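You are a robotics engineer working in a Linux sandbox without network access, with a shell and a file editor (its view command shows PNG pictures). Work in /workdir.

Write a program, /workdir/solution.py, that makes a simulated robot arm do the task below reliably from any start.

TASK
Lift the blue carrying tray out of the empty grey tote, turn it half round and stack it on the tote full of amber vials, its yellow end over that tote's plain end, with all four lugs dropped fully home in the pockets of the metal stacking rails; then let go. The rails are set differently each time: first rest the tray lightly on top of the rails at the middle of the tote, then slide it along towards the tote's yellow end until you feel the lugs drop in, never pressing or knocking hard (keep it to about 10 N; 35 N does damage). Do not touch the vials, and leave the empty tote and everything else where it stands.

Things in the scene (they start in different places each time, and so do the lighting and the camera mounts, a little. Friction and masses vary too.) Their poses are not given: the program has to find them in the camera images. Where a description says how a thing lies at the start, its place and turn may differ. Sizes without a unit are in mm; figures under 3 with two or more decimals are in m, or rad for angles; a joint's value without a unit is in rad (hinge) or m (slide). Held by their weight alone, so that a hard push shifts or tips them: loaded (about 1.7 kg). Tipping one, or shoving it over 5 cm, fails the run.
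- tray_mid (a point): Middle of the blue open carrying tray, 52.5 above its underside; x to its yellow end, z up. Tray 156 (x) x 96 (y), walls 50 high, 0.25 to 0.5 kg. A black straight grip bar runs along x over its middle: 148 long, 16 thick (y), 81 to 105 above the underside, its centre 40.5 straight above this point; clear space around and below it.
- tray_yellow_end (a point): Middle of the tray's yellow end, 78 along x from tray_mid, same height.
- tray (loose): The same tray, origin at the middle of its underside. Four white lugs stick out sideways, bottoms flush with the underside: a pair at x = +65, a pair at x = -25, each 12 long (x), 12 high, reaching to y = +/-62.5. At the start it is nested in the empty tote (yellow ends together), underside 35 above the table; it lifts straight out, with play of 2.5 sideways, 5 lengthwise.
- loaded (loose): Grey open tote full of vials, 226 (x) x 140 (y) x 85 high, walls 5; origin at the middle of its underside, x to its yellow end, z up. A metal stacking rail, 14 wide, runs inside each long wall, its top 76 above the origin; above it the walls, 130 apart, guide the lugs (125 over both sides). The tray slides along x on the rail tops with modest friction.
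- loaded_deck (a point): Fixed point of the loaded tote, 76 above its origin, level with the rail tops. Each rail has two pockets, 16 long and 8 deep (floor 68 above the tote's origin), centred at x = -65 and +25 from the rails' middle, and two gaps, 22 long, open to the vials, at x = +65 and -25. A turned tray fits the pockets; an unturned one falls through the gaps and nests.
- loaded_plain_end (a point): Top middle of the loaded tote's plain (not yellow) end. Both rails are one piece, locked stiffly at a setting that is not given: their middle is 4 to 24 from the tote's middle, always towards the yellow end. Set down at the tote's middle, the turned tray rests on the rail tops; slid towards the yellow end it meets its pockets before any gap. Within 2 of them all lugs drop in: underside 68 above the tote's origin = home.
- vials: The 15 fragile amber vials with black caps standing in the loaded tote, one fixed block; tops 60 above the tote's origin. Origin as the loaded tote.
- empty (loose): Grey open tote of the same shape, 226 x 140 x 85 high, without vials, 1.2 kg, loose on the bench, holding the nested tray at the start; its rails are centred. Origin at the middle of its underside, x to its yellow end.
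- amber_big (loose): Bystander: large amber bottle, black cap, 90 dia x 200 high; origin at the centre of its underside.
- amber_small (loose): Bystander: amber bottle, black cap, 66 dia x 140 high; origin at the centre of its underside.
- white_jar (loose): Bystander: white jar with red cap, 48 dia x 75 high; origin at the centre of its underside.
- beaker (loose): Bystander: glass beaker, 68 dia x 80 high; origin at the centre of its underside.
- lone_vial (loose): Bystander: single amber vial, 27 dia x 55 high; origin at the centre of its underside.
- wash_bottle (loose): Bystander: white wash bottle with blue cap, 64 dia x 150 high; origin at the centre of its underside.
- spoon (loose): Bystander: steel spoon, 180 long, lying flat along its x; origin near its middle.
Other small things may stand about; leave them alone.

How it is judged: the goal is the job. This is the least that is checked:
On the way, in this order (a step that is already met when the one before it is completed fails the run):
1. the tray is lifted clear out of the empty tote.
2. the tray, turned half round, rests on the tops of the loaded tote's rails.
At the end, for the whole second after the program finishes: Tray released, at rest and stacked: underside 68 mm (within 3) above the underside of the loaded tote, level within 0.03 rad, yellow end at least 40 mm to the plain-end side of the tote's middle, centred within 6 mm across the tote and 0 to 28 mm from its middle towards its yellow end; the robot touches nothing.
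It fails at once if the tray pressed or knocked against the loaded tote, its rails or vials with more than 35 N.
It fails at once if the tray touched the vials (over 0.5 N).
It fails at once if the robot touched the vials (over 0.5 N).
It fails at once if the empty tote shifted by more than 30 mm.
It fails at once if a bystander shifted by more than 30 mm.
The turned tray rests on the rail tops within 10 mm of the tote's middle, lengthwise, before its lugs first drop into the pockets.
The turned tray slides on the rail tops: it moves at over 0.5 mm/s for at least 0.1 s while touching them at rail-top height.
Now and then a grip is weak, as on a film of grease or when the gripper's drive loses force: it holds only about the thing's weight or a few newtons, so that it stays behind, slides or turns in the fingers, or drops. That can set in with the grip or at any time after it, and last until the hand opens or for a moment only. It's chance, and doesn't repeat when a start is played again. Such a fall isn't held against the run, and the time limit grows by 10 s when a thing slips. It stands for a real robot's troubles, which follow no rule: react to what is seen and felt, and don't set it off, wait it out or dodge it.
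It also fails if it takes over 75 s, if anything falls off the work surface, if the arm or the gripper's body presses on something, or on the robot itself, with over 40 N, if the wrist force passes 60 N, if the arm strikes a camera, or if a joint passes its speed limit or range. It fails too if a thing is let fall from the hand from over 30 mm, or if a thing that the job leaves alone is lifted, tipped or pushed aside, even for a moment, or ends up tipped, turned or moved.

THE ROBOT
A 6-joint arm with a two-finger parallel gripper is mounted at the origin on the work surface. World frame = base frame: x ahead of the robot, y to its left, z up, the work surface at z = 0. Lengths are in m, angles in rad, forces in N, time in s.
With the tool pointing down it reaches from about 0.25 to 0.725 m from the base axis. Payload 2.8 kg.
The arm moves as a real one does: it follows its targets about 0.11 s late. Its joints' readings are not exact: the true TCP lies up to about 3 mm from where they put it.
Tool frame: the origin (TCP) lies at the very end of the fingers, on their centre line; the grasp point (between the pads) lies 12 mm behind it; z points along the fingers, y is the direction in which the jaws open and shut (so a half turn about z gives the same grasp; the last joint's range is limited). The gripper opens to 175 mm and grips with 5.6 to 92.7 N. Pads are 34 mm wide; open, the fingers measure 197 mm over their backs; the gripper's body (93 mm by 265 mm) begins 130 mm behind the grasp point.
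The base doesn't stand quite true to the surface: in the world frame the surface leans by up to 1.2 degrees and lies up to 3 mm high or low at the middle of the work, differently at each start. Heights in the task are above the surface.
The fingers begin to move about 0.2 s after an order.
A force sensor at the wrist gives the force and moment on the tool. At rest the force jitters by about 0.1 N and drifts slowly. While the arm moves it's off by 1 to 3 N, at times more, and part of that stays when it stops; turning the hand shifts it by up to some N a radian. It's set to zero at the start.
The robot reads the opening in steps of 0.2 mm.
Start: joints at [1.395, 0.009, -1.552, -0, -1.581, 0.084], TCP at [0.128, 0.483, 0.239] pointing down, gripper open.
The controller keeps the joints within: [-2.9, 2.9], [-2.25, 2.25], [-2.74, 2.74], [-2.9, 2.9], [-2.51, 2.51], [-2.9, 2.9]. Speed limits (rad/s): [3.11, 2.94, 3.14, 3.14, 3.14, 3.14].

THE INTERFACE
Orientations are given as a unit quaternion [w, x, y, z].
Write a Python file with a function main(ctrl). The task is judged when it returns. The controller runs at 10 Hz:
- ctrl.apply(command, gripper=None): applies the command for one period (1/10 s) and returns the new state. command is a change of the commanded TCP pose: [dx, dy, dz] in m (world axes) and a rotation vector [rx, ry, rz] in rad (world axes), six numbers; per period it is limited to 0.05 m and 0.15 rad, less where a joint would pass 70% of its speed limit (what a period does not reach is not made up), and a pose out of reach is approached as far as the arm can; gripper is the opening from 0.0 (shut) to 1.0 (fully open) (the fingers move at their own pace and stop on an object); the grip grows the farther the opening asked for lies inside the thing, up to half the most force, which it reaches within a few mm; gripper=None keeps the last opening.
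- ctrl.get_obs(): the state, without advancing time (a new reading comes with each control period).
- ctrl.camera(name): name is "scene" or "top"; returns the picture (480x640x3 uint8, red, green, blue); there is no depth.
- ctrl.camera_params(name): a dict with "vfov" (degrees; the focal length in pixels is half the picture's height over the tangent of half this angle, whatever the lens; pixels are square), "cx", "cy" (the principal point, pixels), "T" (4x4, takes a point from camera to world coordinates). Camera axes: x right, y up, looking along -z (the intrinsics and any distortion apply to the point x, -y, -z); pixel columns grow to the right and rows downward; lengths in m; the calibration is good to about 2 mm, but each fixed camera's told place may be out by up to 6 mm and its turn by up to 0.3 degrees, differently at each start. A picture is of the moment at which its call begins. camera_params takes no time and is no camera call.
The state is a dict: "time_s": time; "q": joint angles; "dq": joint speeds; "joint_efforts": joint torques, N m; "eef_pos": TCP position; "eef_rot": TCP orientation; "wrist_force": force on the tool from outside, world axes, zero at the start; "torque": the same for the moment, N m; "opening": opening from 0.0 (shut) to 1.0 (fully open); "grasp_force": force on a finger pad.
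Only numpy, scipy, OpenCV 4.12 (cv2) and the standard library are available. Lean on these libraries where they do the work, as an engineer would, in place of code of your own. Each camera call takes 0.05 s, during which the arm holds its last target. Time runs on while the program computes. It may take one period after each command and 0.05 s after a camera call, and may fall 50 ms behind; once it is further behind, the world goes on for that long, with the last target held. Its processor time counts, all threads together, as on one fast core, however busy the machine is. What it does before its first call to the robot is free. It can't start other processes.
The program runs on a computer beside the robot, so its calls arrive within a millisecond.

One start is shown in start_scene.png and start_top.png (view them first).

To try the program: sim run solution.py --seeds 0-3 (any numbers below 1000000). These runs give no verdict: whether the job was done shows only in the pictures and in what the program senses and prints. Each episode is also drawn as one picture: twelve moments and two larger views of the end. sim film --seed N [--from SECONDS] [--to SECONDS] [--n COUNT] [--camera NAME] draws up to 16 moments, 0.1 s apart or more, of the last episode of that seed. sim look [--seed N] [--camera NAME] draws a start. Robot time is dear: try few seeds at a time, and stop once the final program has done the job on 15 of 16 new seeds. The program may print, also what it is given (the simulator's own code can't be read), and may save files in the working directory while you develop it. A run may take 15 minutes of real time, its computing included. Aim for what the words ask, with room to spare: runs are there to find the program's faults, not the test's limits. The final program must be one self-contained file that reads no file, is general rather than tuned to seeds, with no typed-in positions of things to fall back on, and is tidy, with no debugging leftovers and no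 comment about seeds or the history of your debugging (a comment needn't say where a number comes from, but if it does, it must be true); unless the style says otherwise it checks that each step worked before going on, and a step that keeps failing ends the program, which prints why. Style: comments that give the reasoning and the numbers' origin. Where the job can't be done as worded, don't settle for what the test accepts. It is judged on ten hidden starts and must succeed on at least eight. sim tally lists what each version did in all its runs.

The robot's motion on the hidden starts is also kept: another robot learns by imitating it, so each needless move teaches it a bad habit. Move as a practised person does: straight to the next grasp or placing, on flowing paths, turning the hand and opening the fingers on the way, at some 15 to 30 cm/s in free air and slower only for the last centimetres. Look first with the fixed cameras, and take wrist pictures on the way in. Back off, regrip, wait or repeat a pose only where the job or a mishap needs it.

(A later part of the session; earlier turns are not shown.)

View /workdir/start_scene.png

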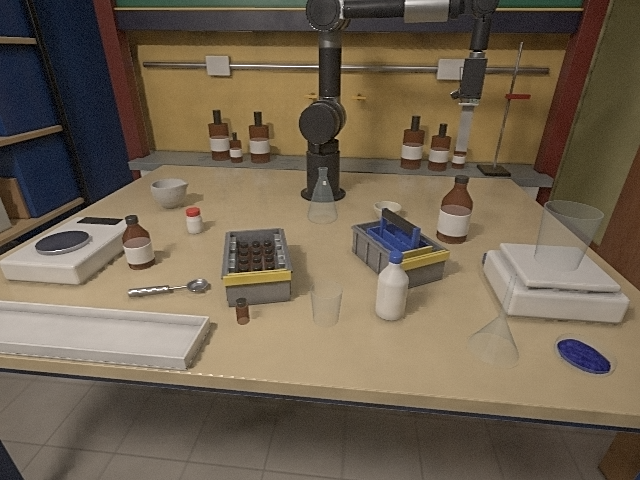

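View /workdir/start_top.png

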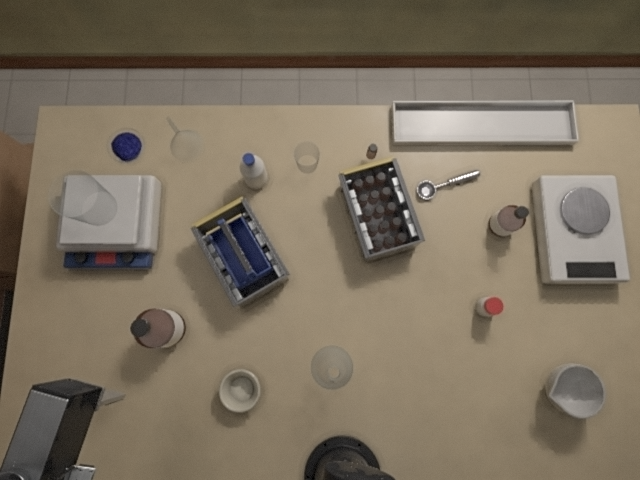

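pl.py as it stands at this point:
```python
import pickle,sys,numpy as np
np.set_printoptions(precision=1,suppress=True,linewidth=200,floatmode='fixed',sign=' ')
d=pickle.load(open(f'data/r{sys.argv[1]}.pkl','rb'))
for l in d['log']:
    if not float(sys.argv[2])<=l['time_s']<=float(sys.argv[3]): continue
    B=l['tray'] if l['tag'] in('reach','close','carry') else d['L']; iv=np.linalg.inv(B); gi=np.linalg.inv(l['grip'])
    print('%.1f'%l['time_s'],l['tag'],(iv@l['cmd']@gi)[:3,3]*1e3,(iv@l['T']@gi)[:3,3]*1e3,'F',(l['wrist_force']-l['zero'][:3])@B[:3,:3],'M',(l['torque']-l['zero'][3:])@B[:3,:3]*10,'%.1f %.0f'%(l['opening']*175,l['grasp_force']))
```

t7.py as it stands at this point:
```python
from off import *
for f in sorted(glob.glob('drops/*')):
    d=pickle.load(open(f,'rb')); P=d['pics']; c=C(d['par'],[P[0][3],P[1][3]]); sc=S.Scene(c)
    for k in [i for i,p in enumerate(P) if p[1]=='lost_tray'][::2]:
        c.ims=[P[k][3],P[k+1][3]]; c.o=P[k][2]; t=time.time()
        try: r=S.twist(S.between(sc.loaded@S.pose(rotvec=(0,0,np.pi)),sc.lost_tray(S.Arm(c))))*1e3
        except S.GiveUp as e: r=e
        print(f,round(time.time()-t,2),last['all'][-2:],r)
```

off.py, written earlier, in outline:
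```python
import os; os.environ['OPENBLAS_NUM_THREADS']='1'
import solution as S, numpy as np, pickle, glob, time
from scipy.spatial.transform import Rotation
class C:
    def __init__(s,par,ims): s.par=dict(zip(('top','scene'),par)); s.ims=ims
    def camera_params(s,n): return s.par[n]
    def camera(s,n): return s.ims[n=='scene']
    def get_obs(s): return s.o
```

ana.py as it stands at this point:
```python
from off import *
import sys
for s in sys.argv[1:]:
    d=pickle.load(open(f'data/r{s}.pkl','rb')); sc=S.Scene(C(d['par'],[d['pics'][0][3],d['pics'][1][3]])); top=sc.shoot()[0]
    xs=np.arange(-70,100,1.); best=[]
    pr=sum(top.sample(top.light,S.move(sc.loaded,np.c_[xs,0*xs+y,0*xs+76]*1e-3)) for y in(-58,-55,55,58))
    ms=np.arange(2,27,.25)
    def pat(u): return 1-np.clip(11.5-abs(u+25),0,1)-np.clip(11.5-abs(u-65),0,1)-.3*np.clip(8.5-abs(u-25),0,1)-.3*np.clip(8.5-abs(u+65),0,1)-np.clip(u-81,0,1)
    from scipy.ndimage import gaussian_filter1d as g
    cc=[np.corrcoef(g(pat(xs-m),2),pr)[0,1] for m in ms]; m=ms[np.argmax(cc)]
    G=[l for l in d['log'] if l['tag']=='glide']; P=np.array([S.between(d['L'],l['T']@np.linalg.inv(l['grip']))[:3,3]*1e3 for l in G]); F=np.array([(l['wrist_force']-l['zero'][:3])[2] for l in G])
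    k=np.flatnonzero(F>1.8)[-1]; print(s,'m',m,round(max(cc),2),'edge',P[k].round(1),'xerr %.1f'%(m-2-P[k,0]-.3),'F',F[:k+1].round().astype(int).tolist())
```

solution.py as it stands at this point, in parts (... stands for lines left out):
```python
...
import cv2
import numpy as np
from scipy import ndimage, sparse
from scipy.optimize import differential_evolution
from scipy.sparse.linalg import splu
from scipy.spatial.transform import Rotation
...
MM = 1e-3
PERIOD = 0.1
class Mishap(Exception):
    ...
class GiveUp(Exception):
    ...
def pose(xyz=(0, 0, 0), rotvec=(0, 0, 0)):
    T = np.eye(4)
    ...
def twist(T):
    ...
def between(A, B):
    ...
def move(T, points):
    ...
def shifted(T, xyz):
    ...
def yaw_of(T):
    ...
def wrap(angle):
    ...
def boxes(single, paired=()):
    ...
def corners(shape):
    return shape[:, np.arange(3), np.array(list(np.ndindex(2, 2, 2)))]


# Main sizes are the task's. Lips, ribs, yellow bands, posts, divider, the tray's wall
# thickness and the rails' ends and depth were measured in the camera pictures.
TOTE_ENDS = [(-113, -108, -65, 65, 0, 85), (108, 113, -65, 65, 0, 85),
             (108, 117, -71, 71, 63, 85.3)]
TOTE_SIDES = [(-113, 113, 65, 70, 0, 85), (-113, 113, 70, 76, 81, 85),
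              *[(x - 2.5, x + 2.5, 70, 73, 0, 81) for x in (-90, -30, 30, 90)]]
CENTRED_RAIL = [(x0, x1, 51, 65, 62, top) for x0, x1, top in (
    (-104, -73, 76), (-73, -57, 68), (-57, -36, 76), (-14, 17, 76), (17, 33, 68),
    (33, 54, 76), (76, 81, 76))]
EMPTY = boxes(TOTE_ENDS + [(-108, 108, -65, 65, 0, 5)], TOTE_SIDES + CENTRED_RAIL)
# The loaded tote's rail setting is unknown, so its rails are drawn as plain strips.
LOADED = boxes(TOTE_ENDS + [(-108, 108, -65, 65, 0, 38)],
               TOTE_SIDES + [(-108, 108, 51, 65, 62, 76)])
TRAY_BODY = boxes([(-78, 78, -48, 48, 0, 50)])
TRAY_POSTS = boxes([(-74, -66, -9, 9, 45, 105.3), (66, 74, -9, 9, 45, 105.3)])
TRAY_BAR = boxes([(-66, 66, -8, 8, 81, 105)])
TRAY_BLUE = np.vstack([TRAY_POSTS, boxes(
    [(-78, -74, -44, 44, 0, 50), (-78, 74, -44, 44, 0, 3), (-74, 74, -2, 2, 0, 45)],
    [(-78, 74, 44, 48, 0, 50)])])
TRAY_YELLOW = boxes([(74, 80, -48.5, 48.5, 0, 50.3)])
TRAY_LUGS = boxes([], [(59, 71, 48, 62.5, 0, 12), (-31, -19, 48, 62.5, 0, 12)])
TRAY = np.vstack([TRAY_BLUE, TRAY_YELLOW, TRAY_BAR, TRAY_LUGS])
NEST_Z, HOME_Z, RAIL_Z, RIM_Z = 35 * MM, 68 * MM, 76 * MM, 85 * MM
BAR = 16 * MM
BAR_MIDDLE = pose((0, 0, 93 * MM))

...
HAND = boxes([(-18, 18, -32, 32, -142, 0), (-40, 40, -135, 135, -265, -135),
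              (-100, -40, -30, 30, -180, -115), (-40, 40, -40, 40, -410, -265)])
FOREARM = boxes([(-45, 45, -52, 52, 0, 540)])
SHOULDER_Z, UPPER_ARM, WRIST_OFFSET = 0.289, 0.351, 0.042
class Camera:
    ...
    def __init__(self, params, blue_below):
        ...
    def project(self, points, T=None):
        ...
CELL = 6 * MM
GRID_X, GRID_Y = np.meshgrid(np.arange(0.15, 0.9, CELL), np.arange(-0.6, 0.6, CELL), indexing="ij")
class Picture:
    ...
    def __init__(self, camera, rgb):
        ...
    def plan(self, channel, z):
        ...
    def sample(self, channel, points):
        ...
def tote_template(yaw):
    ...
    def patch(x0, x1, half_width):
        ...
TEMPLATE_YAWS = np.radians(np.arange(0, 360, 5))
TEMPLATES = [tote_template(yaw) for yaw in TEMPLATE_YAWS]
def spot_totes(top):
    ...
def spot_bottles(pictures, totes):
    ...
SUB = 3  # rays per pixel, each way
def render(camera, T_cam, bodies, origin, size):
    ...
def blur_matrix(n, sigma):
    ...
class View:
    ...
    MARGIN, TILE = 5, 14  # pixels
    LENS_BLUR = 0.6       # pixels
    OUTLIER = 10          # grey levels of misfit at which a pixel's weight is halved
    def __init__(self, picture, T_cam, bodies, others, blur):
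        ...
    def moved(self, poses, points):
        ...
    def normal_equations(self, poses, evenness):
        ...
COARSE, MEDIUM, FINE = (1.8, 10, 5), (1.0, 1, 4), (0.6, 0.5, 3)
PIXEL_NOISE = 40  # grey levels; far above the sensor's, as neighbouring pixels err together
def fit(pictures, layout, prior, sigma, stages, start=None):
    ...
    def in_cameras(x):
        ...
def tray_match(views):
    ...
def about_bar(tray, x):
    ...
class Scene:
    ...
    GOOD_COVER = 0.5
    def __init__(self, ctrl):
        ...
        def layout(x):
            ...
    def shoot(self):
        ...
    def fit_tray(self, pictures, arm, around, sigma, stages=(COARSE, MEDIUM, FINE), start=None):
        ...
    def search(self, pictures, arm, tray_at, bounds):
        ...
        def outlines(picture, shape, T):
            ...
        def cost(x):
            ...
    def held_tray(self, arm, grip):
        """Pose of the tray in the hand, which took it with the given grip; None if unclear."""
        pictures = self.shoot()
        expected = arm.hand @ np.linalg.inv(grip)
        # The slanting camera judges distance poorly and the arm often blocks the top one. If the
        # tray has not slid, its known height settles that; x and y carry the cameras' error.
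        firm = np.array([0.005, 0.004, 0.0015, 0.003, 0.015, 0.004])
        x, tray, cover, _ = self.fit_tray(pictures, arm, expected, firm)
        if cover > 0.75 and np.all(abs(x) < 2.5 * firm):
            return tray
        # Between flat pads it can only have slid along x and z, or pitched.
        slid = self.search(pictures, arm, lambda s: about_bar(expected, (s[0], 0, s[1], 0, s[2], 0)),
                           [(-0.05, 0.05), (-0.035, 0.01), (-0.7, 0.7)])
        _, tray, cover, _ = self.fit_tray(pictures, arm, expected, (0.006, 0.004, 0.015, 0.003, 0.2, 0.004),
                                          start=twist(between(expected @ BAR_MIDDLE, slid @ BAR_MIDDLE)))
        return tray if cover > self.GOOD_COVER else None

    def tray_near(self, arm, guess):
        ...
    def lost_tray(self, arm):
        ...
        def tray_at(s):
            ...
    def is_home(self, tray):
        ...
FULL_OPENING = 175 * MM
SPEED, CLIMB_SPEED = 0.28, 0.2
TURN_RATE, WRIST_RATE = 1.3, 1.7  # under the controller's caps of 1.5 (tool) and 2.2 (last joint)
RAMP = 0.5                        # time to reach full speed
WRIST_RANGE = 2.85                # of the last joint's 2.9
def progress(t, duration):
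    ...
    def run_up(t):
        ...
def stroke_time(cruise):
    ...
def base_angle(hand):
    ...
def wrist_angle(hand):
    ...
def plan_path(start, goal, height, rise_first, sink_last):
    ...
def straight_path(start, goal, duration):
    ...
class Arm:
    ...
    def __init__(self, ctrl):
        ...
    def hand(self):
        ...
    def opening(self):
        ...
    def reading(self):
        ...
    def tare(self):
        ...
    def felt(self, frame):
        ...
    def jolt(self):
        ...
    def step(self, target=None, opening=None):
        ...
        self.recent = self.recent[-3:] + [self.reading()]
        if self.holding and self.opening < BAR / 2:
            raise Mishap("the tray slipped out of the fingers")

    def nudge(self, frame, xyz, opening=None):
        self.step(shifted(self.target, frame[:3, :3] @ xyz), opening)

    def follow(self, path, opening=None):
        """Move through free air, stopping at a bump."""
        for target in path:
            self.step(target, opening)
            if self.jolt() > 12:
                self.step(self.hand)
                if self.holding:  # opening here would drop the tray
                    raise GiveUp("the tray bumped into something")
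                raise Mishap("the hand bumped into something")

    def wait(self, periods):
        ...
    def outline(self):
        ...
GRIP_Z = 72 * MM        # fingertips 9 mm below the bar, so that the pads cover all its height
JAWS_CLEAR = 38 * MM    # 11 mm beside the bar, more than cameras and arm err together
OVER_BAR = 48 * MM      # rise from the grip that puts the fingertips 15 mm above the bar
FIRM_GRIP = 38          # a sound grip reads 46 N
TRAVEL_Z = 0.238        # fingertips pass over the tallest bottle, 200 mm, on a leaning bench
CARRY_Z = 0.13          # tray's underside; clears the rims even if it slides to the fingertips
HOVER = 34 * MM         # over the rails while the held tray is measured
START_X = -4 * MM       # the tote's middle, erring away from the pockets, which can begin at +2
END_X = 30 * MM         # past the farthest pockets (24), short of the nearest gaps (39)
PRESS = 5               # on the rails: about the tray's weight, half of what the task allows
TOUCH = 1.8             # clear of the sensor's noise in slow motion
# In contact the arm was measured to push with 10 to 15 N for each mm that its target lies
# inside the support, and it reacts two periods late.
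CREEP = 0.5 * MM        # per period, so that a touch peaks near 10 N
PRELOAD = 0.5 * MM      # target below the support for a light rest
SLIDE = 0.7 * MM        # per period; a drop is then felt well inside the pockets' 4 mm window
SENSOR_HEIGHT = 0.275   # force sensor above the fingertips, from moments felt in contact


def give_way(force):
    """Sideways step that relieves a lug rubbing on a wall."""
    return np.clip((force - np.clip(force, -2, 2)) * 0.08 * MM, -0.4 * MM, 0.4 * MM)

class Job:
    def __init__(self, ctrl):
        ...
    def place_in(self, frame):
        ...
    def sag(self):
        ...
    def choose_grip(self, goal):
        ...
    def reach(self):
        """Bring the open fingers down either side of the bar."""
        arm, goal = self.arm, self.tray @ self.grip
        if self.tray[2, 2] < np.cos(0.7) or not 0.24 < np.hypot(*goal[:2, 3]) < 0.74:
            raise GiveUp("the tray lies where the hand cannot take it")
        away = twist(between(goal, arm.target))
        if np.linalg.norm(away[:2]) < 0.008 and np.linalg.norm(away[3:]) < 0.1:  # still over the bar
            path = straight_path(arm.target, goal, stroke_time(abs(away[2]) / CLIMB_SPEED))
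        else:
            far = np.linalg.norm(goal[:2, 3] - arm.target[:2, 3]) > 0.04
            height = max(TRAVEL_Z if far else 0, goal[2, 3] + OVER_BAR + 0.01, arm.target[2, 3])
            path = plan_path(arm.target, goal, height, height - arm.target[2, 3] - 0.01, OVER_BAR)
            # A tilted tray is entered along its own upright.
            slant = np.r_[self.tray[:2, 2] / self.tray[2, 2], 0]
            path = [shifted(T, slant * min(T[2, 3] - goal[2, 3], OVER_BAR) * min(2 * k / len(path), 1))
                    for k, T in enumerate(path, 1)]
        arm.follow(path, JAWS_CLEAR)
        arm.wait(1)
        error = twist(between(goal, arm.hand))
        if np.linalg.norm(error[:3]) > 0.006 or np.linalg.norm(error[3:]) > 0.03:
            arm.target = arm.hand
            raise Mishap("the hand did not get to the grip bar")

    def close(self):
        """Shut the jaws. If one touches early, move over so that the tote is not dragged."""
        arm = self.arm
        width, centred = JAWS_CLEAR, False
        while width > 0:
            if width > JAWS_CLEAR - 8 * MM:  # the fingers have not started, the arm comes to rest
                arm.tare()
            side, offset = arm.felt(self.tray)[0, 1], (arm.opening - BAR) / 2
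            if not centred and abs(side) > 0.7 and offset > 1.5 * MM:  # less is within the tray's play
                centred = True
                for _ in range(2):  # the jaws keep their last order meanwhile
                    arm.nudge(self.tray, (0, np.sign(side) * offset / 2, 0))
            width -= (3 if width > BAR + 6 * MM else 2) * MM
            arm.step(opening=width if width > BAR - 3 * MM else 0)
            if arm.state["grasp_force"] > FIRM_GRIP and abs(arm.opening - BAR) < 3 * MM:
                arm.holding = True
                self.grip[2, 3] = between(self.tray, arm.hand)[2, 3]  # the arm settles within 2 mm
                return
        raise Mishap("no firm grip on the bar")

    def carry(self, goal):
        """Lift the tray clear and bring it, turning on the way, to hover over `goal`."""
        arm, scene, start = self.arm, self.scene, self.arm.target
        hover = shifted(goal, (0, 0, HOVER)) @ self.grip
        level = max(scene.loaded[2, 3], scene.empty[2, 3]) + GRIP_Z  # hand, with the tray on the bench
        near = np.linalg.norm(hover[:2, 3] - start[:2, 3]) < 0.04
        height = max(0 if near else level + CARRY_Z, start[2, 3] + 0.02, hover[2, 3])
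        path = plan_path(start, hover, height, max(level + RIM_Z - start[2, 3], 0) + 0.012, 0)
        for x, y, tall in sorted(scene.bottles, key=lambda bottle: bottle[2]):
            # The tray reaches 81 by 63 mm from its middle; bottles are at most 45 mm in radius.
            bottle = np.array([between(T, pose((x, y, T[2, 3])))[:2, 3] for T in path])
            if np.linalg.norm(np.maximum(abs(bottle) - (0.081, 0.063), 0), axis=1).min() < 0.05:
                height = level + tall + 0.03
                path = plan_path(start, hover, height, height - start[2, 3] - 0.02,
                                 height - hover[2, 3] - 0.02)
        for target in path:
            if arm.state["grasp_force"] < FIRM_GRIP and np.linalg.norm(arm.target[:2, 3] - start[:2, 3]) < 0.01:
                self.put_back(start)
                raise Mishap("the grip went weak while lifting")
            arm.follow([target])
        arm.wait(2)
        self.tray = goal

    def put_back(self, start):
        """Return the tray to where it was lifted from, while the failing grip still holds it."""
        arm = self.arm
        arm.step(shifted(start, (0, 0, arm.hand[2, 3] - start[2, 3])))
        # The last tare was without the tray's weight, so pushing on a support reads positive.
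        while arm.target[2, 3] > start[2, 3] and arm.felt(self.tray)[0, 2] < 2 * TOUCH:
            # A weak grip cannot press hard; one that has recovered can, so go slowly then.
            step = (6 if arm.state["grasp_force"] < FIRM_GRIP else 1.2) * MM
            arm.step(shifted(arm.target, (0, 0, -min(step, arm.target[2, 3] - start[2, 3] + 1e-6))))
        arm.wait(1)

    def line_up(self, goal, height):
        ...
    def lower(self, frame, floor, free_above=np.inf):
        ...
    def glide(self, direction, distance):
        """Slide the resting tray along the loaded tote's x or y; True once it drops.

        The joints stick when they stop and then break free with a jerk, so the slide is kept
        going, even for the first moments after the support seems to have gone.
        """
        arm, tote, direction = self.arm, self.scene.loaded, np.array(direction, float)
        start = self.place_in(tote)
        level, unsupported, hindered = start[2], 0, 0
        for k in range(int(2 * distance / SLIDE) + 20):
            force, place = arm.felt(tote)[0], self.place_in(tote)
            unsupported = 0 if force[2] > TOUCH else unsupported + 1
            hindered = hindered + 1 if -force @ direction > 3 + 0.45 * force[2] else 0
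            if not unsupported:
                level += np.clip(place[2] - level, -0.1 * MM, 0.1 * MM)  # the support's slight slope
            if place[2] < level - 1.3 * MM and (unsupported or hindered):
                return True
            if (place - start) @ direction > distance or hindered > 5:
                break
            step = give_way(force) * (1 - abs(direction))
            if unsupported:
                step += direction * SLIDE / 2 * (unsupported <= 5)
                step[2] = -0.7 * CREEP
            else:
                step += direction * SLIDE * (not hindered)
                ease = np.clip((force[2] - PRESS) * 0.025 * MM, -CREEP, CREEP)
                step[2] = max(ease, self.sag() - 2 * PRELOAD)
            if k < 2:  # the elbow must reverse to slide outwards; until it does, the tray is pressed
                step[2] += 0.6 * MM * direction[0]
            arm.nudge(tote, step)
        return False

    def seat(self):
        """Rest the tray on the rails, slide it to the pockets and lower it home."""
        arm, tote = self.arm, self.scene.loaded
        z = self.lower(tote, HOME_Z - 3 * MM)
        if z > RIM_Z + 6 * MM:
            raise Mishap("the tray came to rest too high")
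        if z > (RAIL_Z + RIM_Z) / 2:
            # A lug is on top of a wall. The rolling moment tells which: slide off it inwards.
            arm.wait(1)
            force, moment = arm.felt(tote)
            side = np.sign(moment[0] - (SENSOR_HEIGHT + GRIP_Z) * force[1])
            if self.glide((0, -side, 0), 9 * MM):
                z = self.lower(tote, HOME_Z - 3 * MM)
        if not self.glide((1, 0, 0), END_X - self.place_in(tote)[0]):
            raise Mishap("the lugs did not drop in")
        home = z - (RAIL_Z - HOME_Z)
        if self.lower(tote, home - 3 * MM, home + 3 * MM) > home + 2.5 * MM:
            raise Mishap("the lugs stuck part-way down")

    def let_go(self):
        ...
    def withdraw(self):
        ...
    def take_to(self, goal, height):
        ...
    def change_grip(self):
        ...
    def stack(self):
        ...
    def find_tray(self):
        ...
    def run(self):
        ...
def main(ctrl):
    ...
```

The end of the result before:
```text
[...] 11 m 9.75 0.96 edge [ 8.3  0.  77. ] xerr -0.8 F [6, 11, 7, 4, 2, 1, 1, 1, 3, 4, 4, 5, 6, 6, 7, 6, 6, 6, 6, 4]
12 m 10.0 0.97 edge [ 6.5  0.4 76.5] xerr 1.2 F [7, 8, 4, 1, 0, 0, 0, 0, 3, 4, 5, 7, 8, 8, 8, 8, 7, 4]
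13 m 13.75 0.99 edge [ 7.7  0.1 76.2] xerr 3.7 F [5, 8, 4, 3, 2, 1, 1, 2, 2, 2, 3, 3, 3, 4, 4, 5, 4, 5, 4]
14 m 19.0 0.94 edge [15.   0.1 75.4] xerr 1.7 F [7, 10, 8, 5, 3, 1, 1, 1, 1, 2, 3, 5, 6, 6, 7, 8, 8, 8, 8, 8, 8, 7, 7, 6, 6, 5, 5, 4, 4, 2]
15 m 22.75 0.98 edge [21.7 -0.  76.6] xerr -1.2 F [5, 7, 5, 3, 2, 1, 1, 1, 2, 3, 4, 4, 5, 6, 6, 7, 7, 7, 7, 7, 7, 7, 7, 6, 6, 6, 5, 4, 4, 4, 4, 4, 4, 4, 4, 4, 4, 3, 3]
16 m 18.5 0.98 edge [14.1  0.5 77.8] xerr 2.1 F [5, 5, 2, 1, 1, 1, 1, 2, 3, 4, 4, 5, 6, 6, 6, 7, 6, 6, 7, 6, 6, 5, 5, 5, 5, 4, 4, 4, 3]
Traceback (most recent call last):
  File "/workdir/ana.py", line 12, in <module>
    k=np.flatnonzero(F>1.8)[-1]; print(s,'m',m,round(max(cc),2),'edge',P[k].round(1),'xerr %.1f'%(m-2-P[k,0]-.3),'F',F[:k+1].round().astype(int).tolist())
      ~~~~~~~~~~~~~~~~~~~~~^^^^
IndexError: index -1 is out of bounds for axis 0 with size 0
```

```bash
cd /workdir; python3 pl.py 17 4.5 8; sed -i 's/\[(-78, -74, -44, 44, 0, 50), (-78, 74, -44, 44, 0, 3), (-74, 74, -2, 2, 0, 45)\],/[(-78, -74, -44, 44, 0, 50), (74, 78, -44, 44, 0, 50), (-78, 78, -44, 44, 0, 3),\n     (-74, 74, -2, 2, 0, 45)],/; s/\[(-78, 74, 44, 48, 0, 50)\])/[(-78, 78, 44, 48, 0, 50)])/; s/boxes(\[(74, 80, -48.5/boxes([(75, 80.5, -48.5/' solution.py; python3 t7.py
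```

View /workdir/pics/film_43_17.png

```text
4.6 reach [-0.0 -0.0  1.3] [-0.5 -0.1  9.1] F [ 1.8 -1.5 -1.2] M [ 0.3  1.0  0.9] 38.1 0
4.7 reach [-0.0 -0.0  0.1] [-0.3 -0.1  3.1] F [ 1.7 -0.9 -1.0] M [ 0.4  0.9  0.7] 38.1 0
4.8 reach [-0.0 -0.0  0.1] [ 0.2 -0.2  1.6] F [ 1.9 -1.1 -0.2] M [ 0.2  0.8  0.9] 38.1 0
4.9 reach [-0.0 -0.0  0.1] [ 0.5 -0.3  1.6] F [ 1.9 -1.0  0.1] M [ 0.3  0.7  0.7] 38.1 0
5.0 close [-0.0 -0.0  0.1] [ 0.6 -0.3  1.5] F [ 0.1 -0.1  0.5] M [ 0.1 -0.0 -0.0] 38.1 0
5.1 close [-0.0 -0.0  0.1] [ 0.5 -0.2  1.3] F [ 0.0  0.2  0.1] M [-0.1  0.1  0.0] 38.1 0
5.2 close [-0.0 -0.0  0.1] [ 0.2 -0.1  0.9] F [-0.1  0.1 -0.1] M [-0.1  0.0  0.1] 35.4 0
5.3 close [-0.0 -0.0  0.1] [ 0.1 -0.1  0.8] F [-0.3  0.1 -0.1] M [ 0.0  0.0  0.0] 32.5 0
5.4 close [-0.0 -0.0  0.1] [ 0.1 -0.1  0.8] F [-0.2  0.0 -0.0] M [ 0.1  0.1 -0.1] 29.4 0
5.5 close [-0.0 -0.0  0.1] [ 0.1 -0.1  0.8] F [-0.2  0.2 -0.0] M [ 0.1  0.0 -0.1] 26.5 0
5.6 close [-0.0 -0.0  0.1] [ 0.2 -0.0  0.8] F [-0.4 -0.6  0.1] M [-2.0  0.3 -0.1] 23.4 0
5.7 close [-0.0 -0.0  0.1] [ 0.3  0.1  0.8] F [-0.4 -0.8  0.5] M [-2.4  0.3 -0.3] 20.5 0
5.8 close [-0.0 -1.1  0.1] [ 0.5 -0.1  0.8] F [-1.7 -4.9  4.8] M [-13.8   3.7  -0.5] 18.3 3
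5.9 close [-0.0 -2.2  0.1] [ 0.5 -0.1  0.6] F [ 0.3 -6.4  6.8] M [-18.2  -1.0  -0.3] 16.3 3
6.0 close [-0.0 -2.2  0.1] [ 0.4 -0.3  0.1] F [ 0.8 -6.7  7.3] M [-17.5  -1.5  -0.6] 16.2 4
6.1 close [-0.0 -2.2  0.1] [ 0.4 -0.3 -0.0] F [-0.1 -4.9  7.4] M [-14.2  -0.3  -0.7] 16.0 4
6.2 close [-0.0 -2.2  0.1] [ 0.4 -0.2  0.0] F [-0.2 -3.7  8.1] M [-9.3  0.4 -2.3] 15.9 46
6.3 carry [ 0.0 -2.2  0.8] [ 0.4 -0.2  0.0] F [-0.4 -3.7  7.4] M [-9.3  0.8 -2.6] 15.9 46
6.4 carry [ 0.0 -2.2  5.0] [ 0.6 -0.2  0.2] F [ 0.6  0.1 -3.1] M [-0.8 -0.6 -0.5] 15.9 46
6.5 carry [ 0.1 -2.1 15.1] [-0.7  0.2  3.1] F [ 0.2 -2.4 -5.3] M [-8.8  0.3 -1.4] 15.9 46
6.6 carry [-0.7  0.2  3.1] [ 0.3 -0.2  9.6] F [ 3.4 -0.5  0.8] M [-1.4 -5.2  0.1] 15.9 46
drops/r4.pkl 1.1 [(0.72, -0.34), (0.82, -0.07)] [ -48.5  147.9    2.4   -1.3  -12.9 -221.4]
drops/r5.pkl 1.16 [(0.73, -0.51), (0.86, -0.35)] [  72.1 -331.1    1.7  -18.2   35.9  600.4]
drops/r6.pkl 1.25 [(0.64, -0.46), (0.84, 0.03)] [  7.    1.4  78.4  -3.4  -3.7 -14.1]
drops/r7.pkl 1.15 [(0.65, -0.68), (0.83, -0.18)] [   7.  -170.6    0.2  -21.6   22.4  636.6]
drops/r8.pkl 1.25 [(0.69, 0.11), (0.63, -0.25)] cannot find the tray standing upright
drops/r9.pkl 1.14 [(0.66, -0.63), (0.86, 0.06)] [ 4.4  2.2 78.  10.9 -9.6 -1.2]
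```

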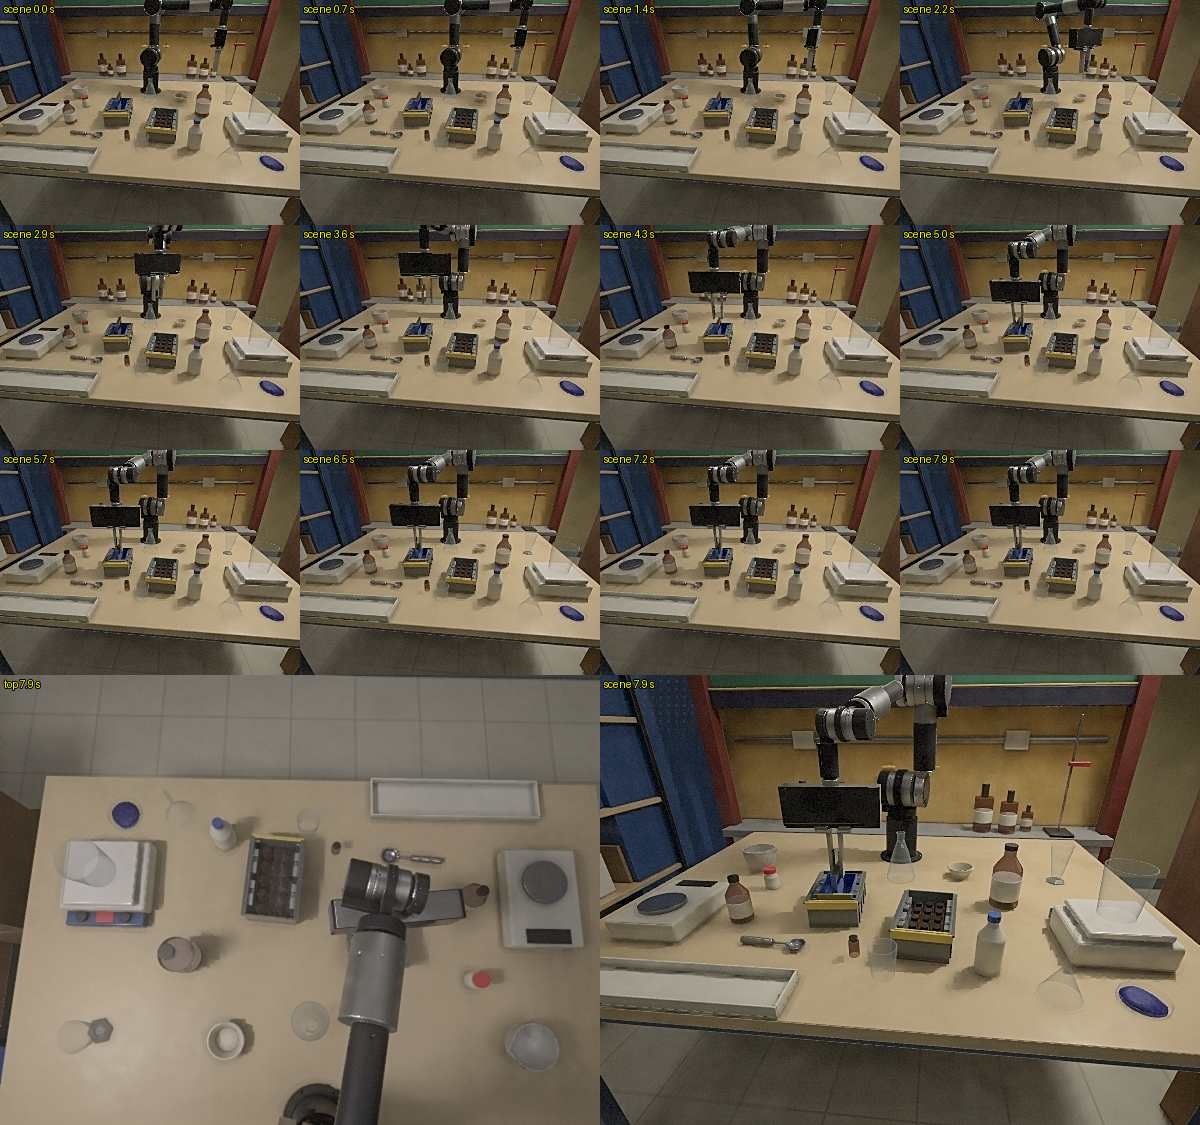

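```bash
cd /workdir; python3 - <<'E'
s=open('solution.py').read()
def R(a,b):
    global s
    assert a in s,a
    s=s.replace(a,b)
a=s.index("            side, offset = arm.felt"); b=s.index("            arm.step(opening=width if")
s=s[:a]+'''            # On the long fingers a sideways touch shows far better in the moment than in the force.
            side, offset = arm.felt(self.tray)[1, 0] / SENSOR_HEIGHT, (arm.opening - BAR) / 2
            if not centred and abs(side) > 0.4 and offset > 1.2 * MM:  # less is within the tray's play
                centred = True
                # The bar has already been pushed a little. The jaws keep their last order meanwhile.
                arm.nudge(self.tray, (0, np.sign(side) * (offset + 0.5 * MM), 0))
                arm.wait(1)
            width -= (3 if width > BAR + 12 * MM else 2) * MM
'''+s[b:]
R("if self.jolt() > 12:","if self.jolt() > 20:  # taking up the tray's weight gives up to 13 N")
R('''                if self.holding:  # opening here would drop the tray
                    raise GiveUp("the tray bumped into something")
                raise Mishap("the hand bumped into something")''','''                raise on_bump("bumped into something")''')
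R("def follow(self, path, opening=None):","def follow(self, path, opening=None, on_bump=Mishap):")
R("arm.follow([target])","arm.follow([target], on_bump=GiveUp)  # to let go here would drop the tray")
R('''            if k < 2:  # the elbow must reverse to slide outwards; until it does, the tray is pressed
                step[2] += 0.6 * MM * direction[0]
''','''            if k < len(EASE_IN):
                step[2] += EASE_IN[k] * direction[0]
''')
R('''SENSOR_HEIGHT = 0.275''','''# The elbow must reverse to go from lowering to sliding, and sticks at first, which would press
# the tray down with some 16 N. These steps up, partly taken back, make up for that.
EASE_IN = np.array([0.6, 0.6, 0, -0.2, -0.2, -0.2]) * MM
SENSOR_HEIGHT = 0.275''')
R('''        if z > (RAIL_Z + RIM_Z) / 2:
''','''        arm.wait(1)  # let it come to rest
        if z > (RAIL_Z + RIM_Z) / 2:
''')
R('''inwards.
            arm.wait(1)
''','''inwards.
''')
R("if cover > 0.75 and","if cover > 0.7 and")
open('solution.py','w').write(s)
E
cat > t8.py <<'E'
from off import *
import sys
for s in sys.argv[1:]:
    d=pickle.load(open(f'data/r{s}.pkl','rb')); P=d['pics']; c=C(d['par'],[P[0][3],P[1][3]]); sc=S.Scene(c); p0=sc.shoot()
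    c.ims=[P[-2][3],P[-1][3]]; c.o=P[-1][2]; p1=sc.shoot(); a=S.Arm(c); out=[]
    for shape,T in sc.totes:
      r=[]
      for ps,oth in ((p0,[]),(p1,a.outline())):
        big=S.boxes([(-100,100,-62,62,0,195)])
        r.append(S.fit(ps[1:],lambda x:([ps[1].camera.T],[(shape,T@S.pose((x[0],x[1],0),(0,0,x[2])))],oth+[(big,T)]),np.zeros(3),[.005,.005,.03],(S.MEDIUM,S.FINE))[0])
      out.append((r[1]-r[0])*1e3)
    print(s,'shift loaded/empty',*out)
    if os.environ.get('SLIP'):
      k=[i for i,p in enumerate(P) if p[1]=='held_tray'][-2]; c.ims=[P[k][3],P[k+1][3]]; c.o=P[k][2]; a=S.Arm(c)
      g=[l for l in d['log'] if l['tag']=='carry'][-1]['grip']; ref=sc.held_tray(a,g)
      for sl in ((0,0,-.007,0,0,0),(0,0,-.013,0,0,0),(.004,0,-.025,0,.1,0),(.015,0,-.008,0,-.35,0)):
        g2=S.BAR_MIDDLE@S.pose(sl[:3],sl[3:])@np.linalg.inv(S.BAR_MIDDLE)@g; t=time.time(); r=sc.held_tray(a,g2)
        print('   ',sl,round(time.time()-t,2),None if r is None else S.twist(S.between(ref,r))*1e3)
E
SLIP=1 python3 t8.py 2 10 12 14 15; python3 t8.py 3 11 13 16 17
```

```text
2 shift loaded/empty [-0.4 -0.1 -0.8] [-0.2 -0.4 -1.2]
    (0, 0, -0.007, 0, 0, 0) 0.13 [-10.1  -2.2   4.9   0.3   2.3  -0.2]
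    (0, 0, -0.013, 0, 0, 0) 0.36 [-2.  -0.5  1.  -0.1  1.8 -0. ]
    (0.004, 0, -0.025, 0, 0.1, 0) 0.13 [  -4.3   -5.4   22.7    0.1 -122.7    0.6]
    (0.015, 0, -0.008, 0, -0.35, 0) 0.34 [-14.   -3.    6.3  -0.1   6.2   0.2]
10 shift loaded/empty [ 0.1  0.2 -4.8] [-0.6  1.3 -0.9]
    (0, 0, -0.007, 0, 0, 0) 0.13 [-3.6 -0.5  2.5  1.   1.2 -0.6]
    (0, 0, -0.013, 0, 0, 0) 0.37 [-4.5 -0.3  0.6  0.2 31.8 -0. ]
    (0.004, 0, -0.025, 0, 0.1, 0) 0.13 [   1.1   -2.2   19.1   -0.2 -108.7   -2.4]
    (0.015, 0, -0.008, 0, -0.35, 0) 0.35 [-3.5 -0.6  2.   0.6  0.3 -0.1]
12 shift loaded/empty [-0.2 -0.2  1.8] [ 0.1  0.  -0.8]
    (0, 0, -0.007, 0, 0, 0) 0.35 [-0.5 -0.8  0.7  0.  -0.1 -0.3]
    (0, 0, -0.013, 0, 0, 0) 0.4 [-0.4 -0.8  0.8  0.  -1.3 -0.4]
    (0.004, 0, -0.025, 0, 0.1, 0) 0.14 [   2.7    1.7   22.5    0.  -103.2    0.7]
    (0.015, 0, -0.008, 0, -0.35, 0) 0.34 [-0.8 -1.   0.8  0.1 -0.8  0.1]
14 shift loaded/empty [ 0.1 -0.2  1.9] [-0.2 -0.4  1.8]
    (0, 0, -0.007, 0, 0, 0) 0.11 [-7.6 -2.   5.6  0.4 11.3 -0.5]
    (0, 0, -0.013, 0, 0, 0) 0.36 [ 3.1  1.3 -4.  -0.1 27.9  0.2]
    (0.004, 0, -0.025, 0, 0.1, 0) 0.37 [ 1.3  0.1 -0.6 -0.  -0.2  0. ]
    (0.015, 0, -0.008, 0, -0.35, 0) 0.32 [-7.6 -1.4  2.6 -0.2  6.8  0.3]
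15 shift loaded/empty [-0.1  0.1 -0.9] [ 0.1  0.3 -2.2]
    (0, 0, -0.007, 0, 0, 0) 0.15 [-8.8 -1.3  4.5  0.2 -0.9  0.9]
    (0, 0, -0.013, 0, 0, 0) 0.39 [-1.1 -0.1  0.5 -0.2  1.3  0. ]
    (0.004, 0, -0.025, 0, 0.1, 0) 0.4 [-8.5 -1.2  3.8 -0.2  4.3  1.3]
    (0.015, 0, -0.008, 0, -0.35, 0) 0.15 [-36.4  -4.5  15.1   0.5 332.6   4.1]
3 shift loaded/empty [-0.3 -0.   0.2] [-1.  -0.5  4.1]
11 shift loaded/empty [-0.1  0.3 -5.3] [ 0.2 -0.2  1.5]
13 shift loaded/empty [-0.1  0.4 -1.1] [-0.5  0.  -0.7]
16 shift loaded/empty [-0.4 -0.2 -3.4] [-0.   1.7  8.7]
17 shift loaded/empty [0. 0. 0.] [0. 0. 0.]
```

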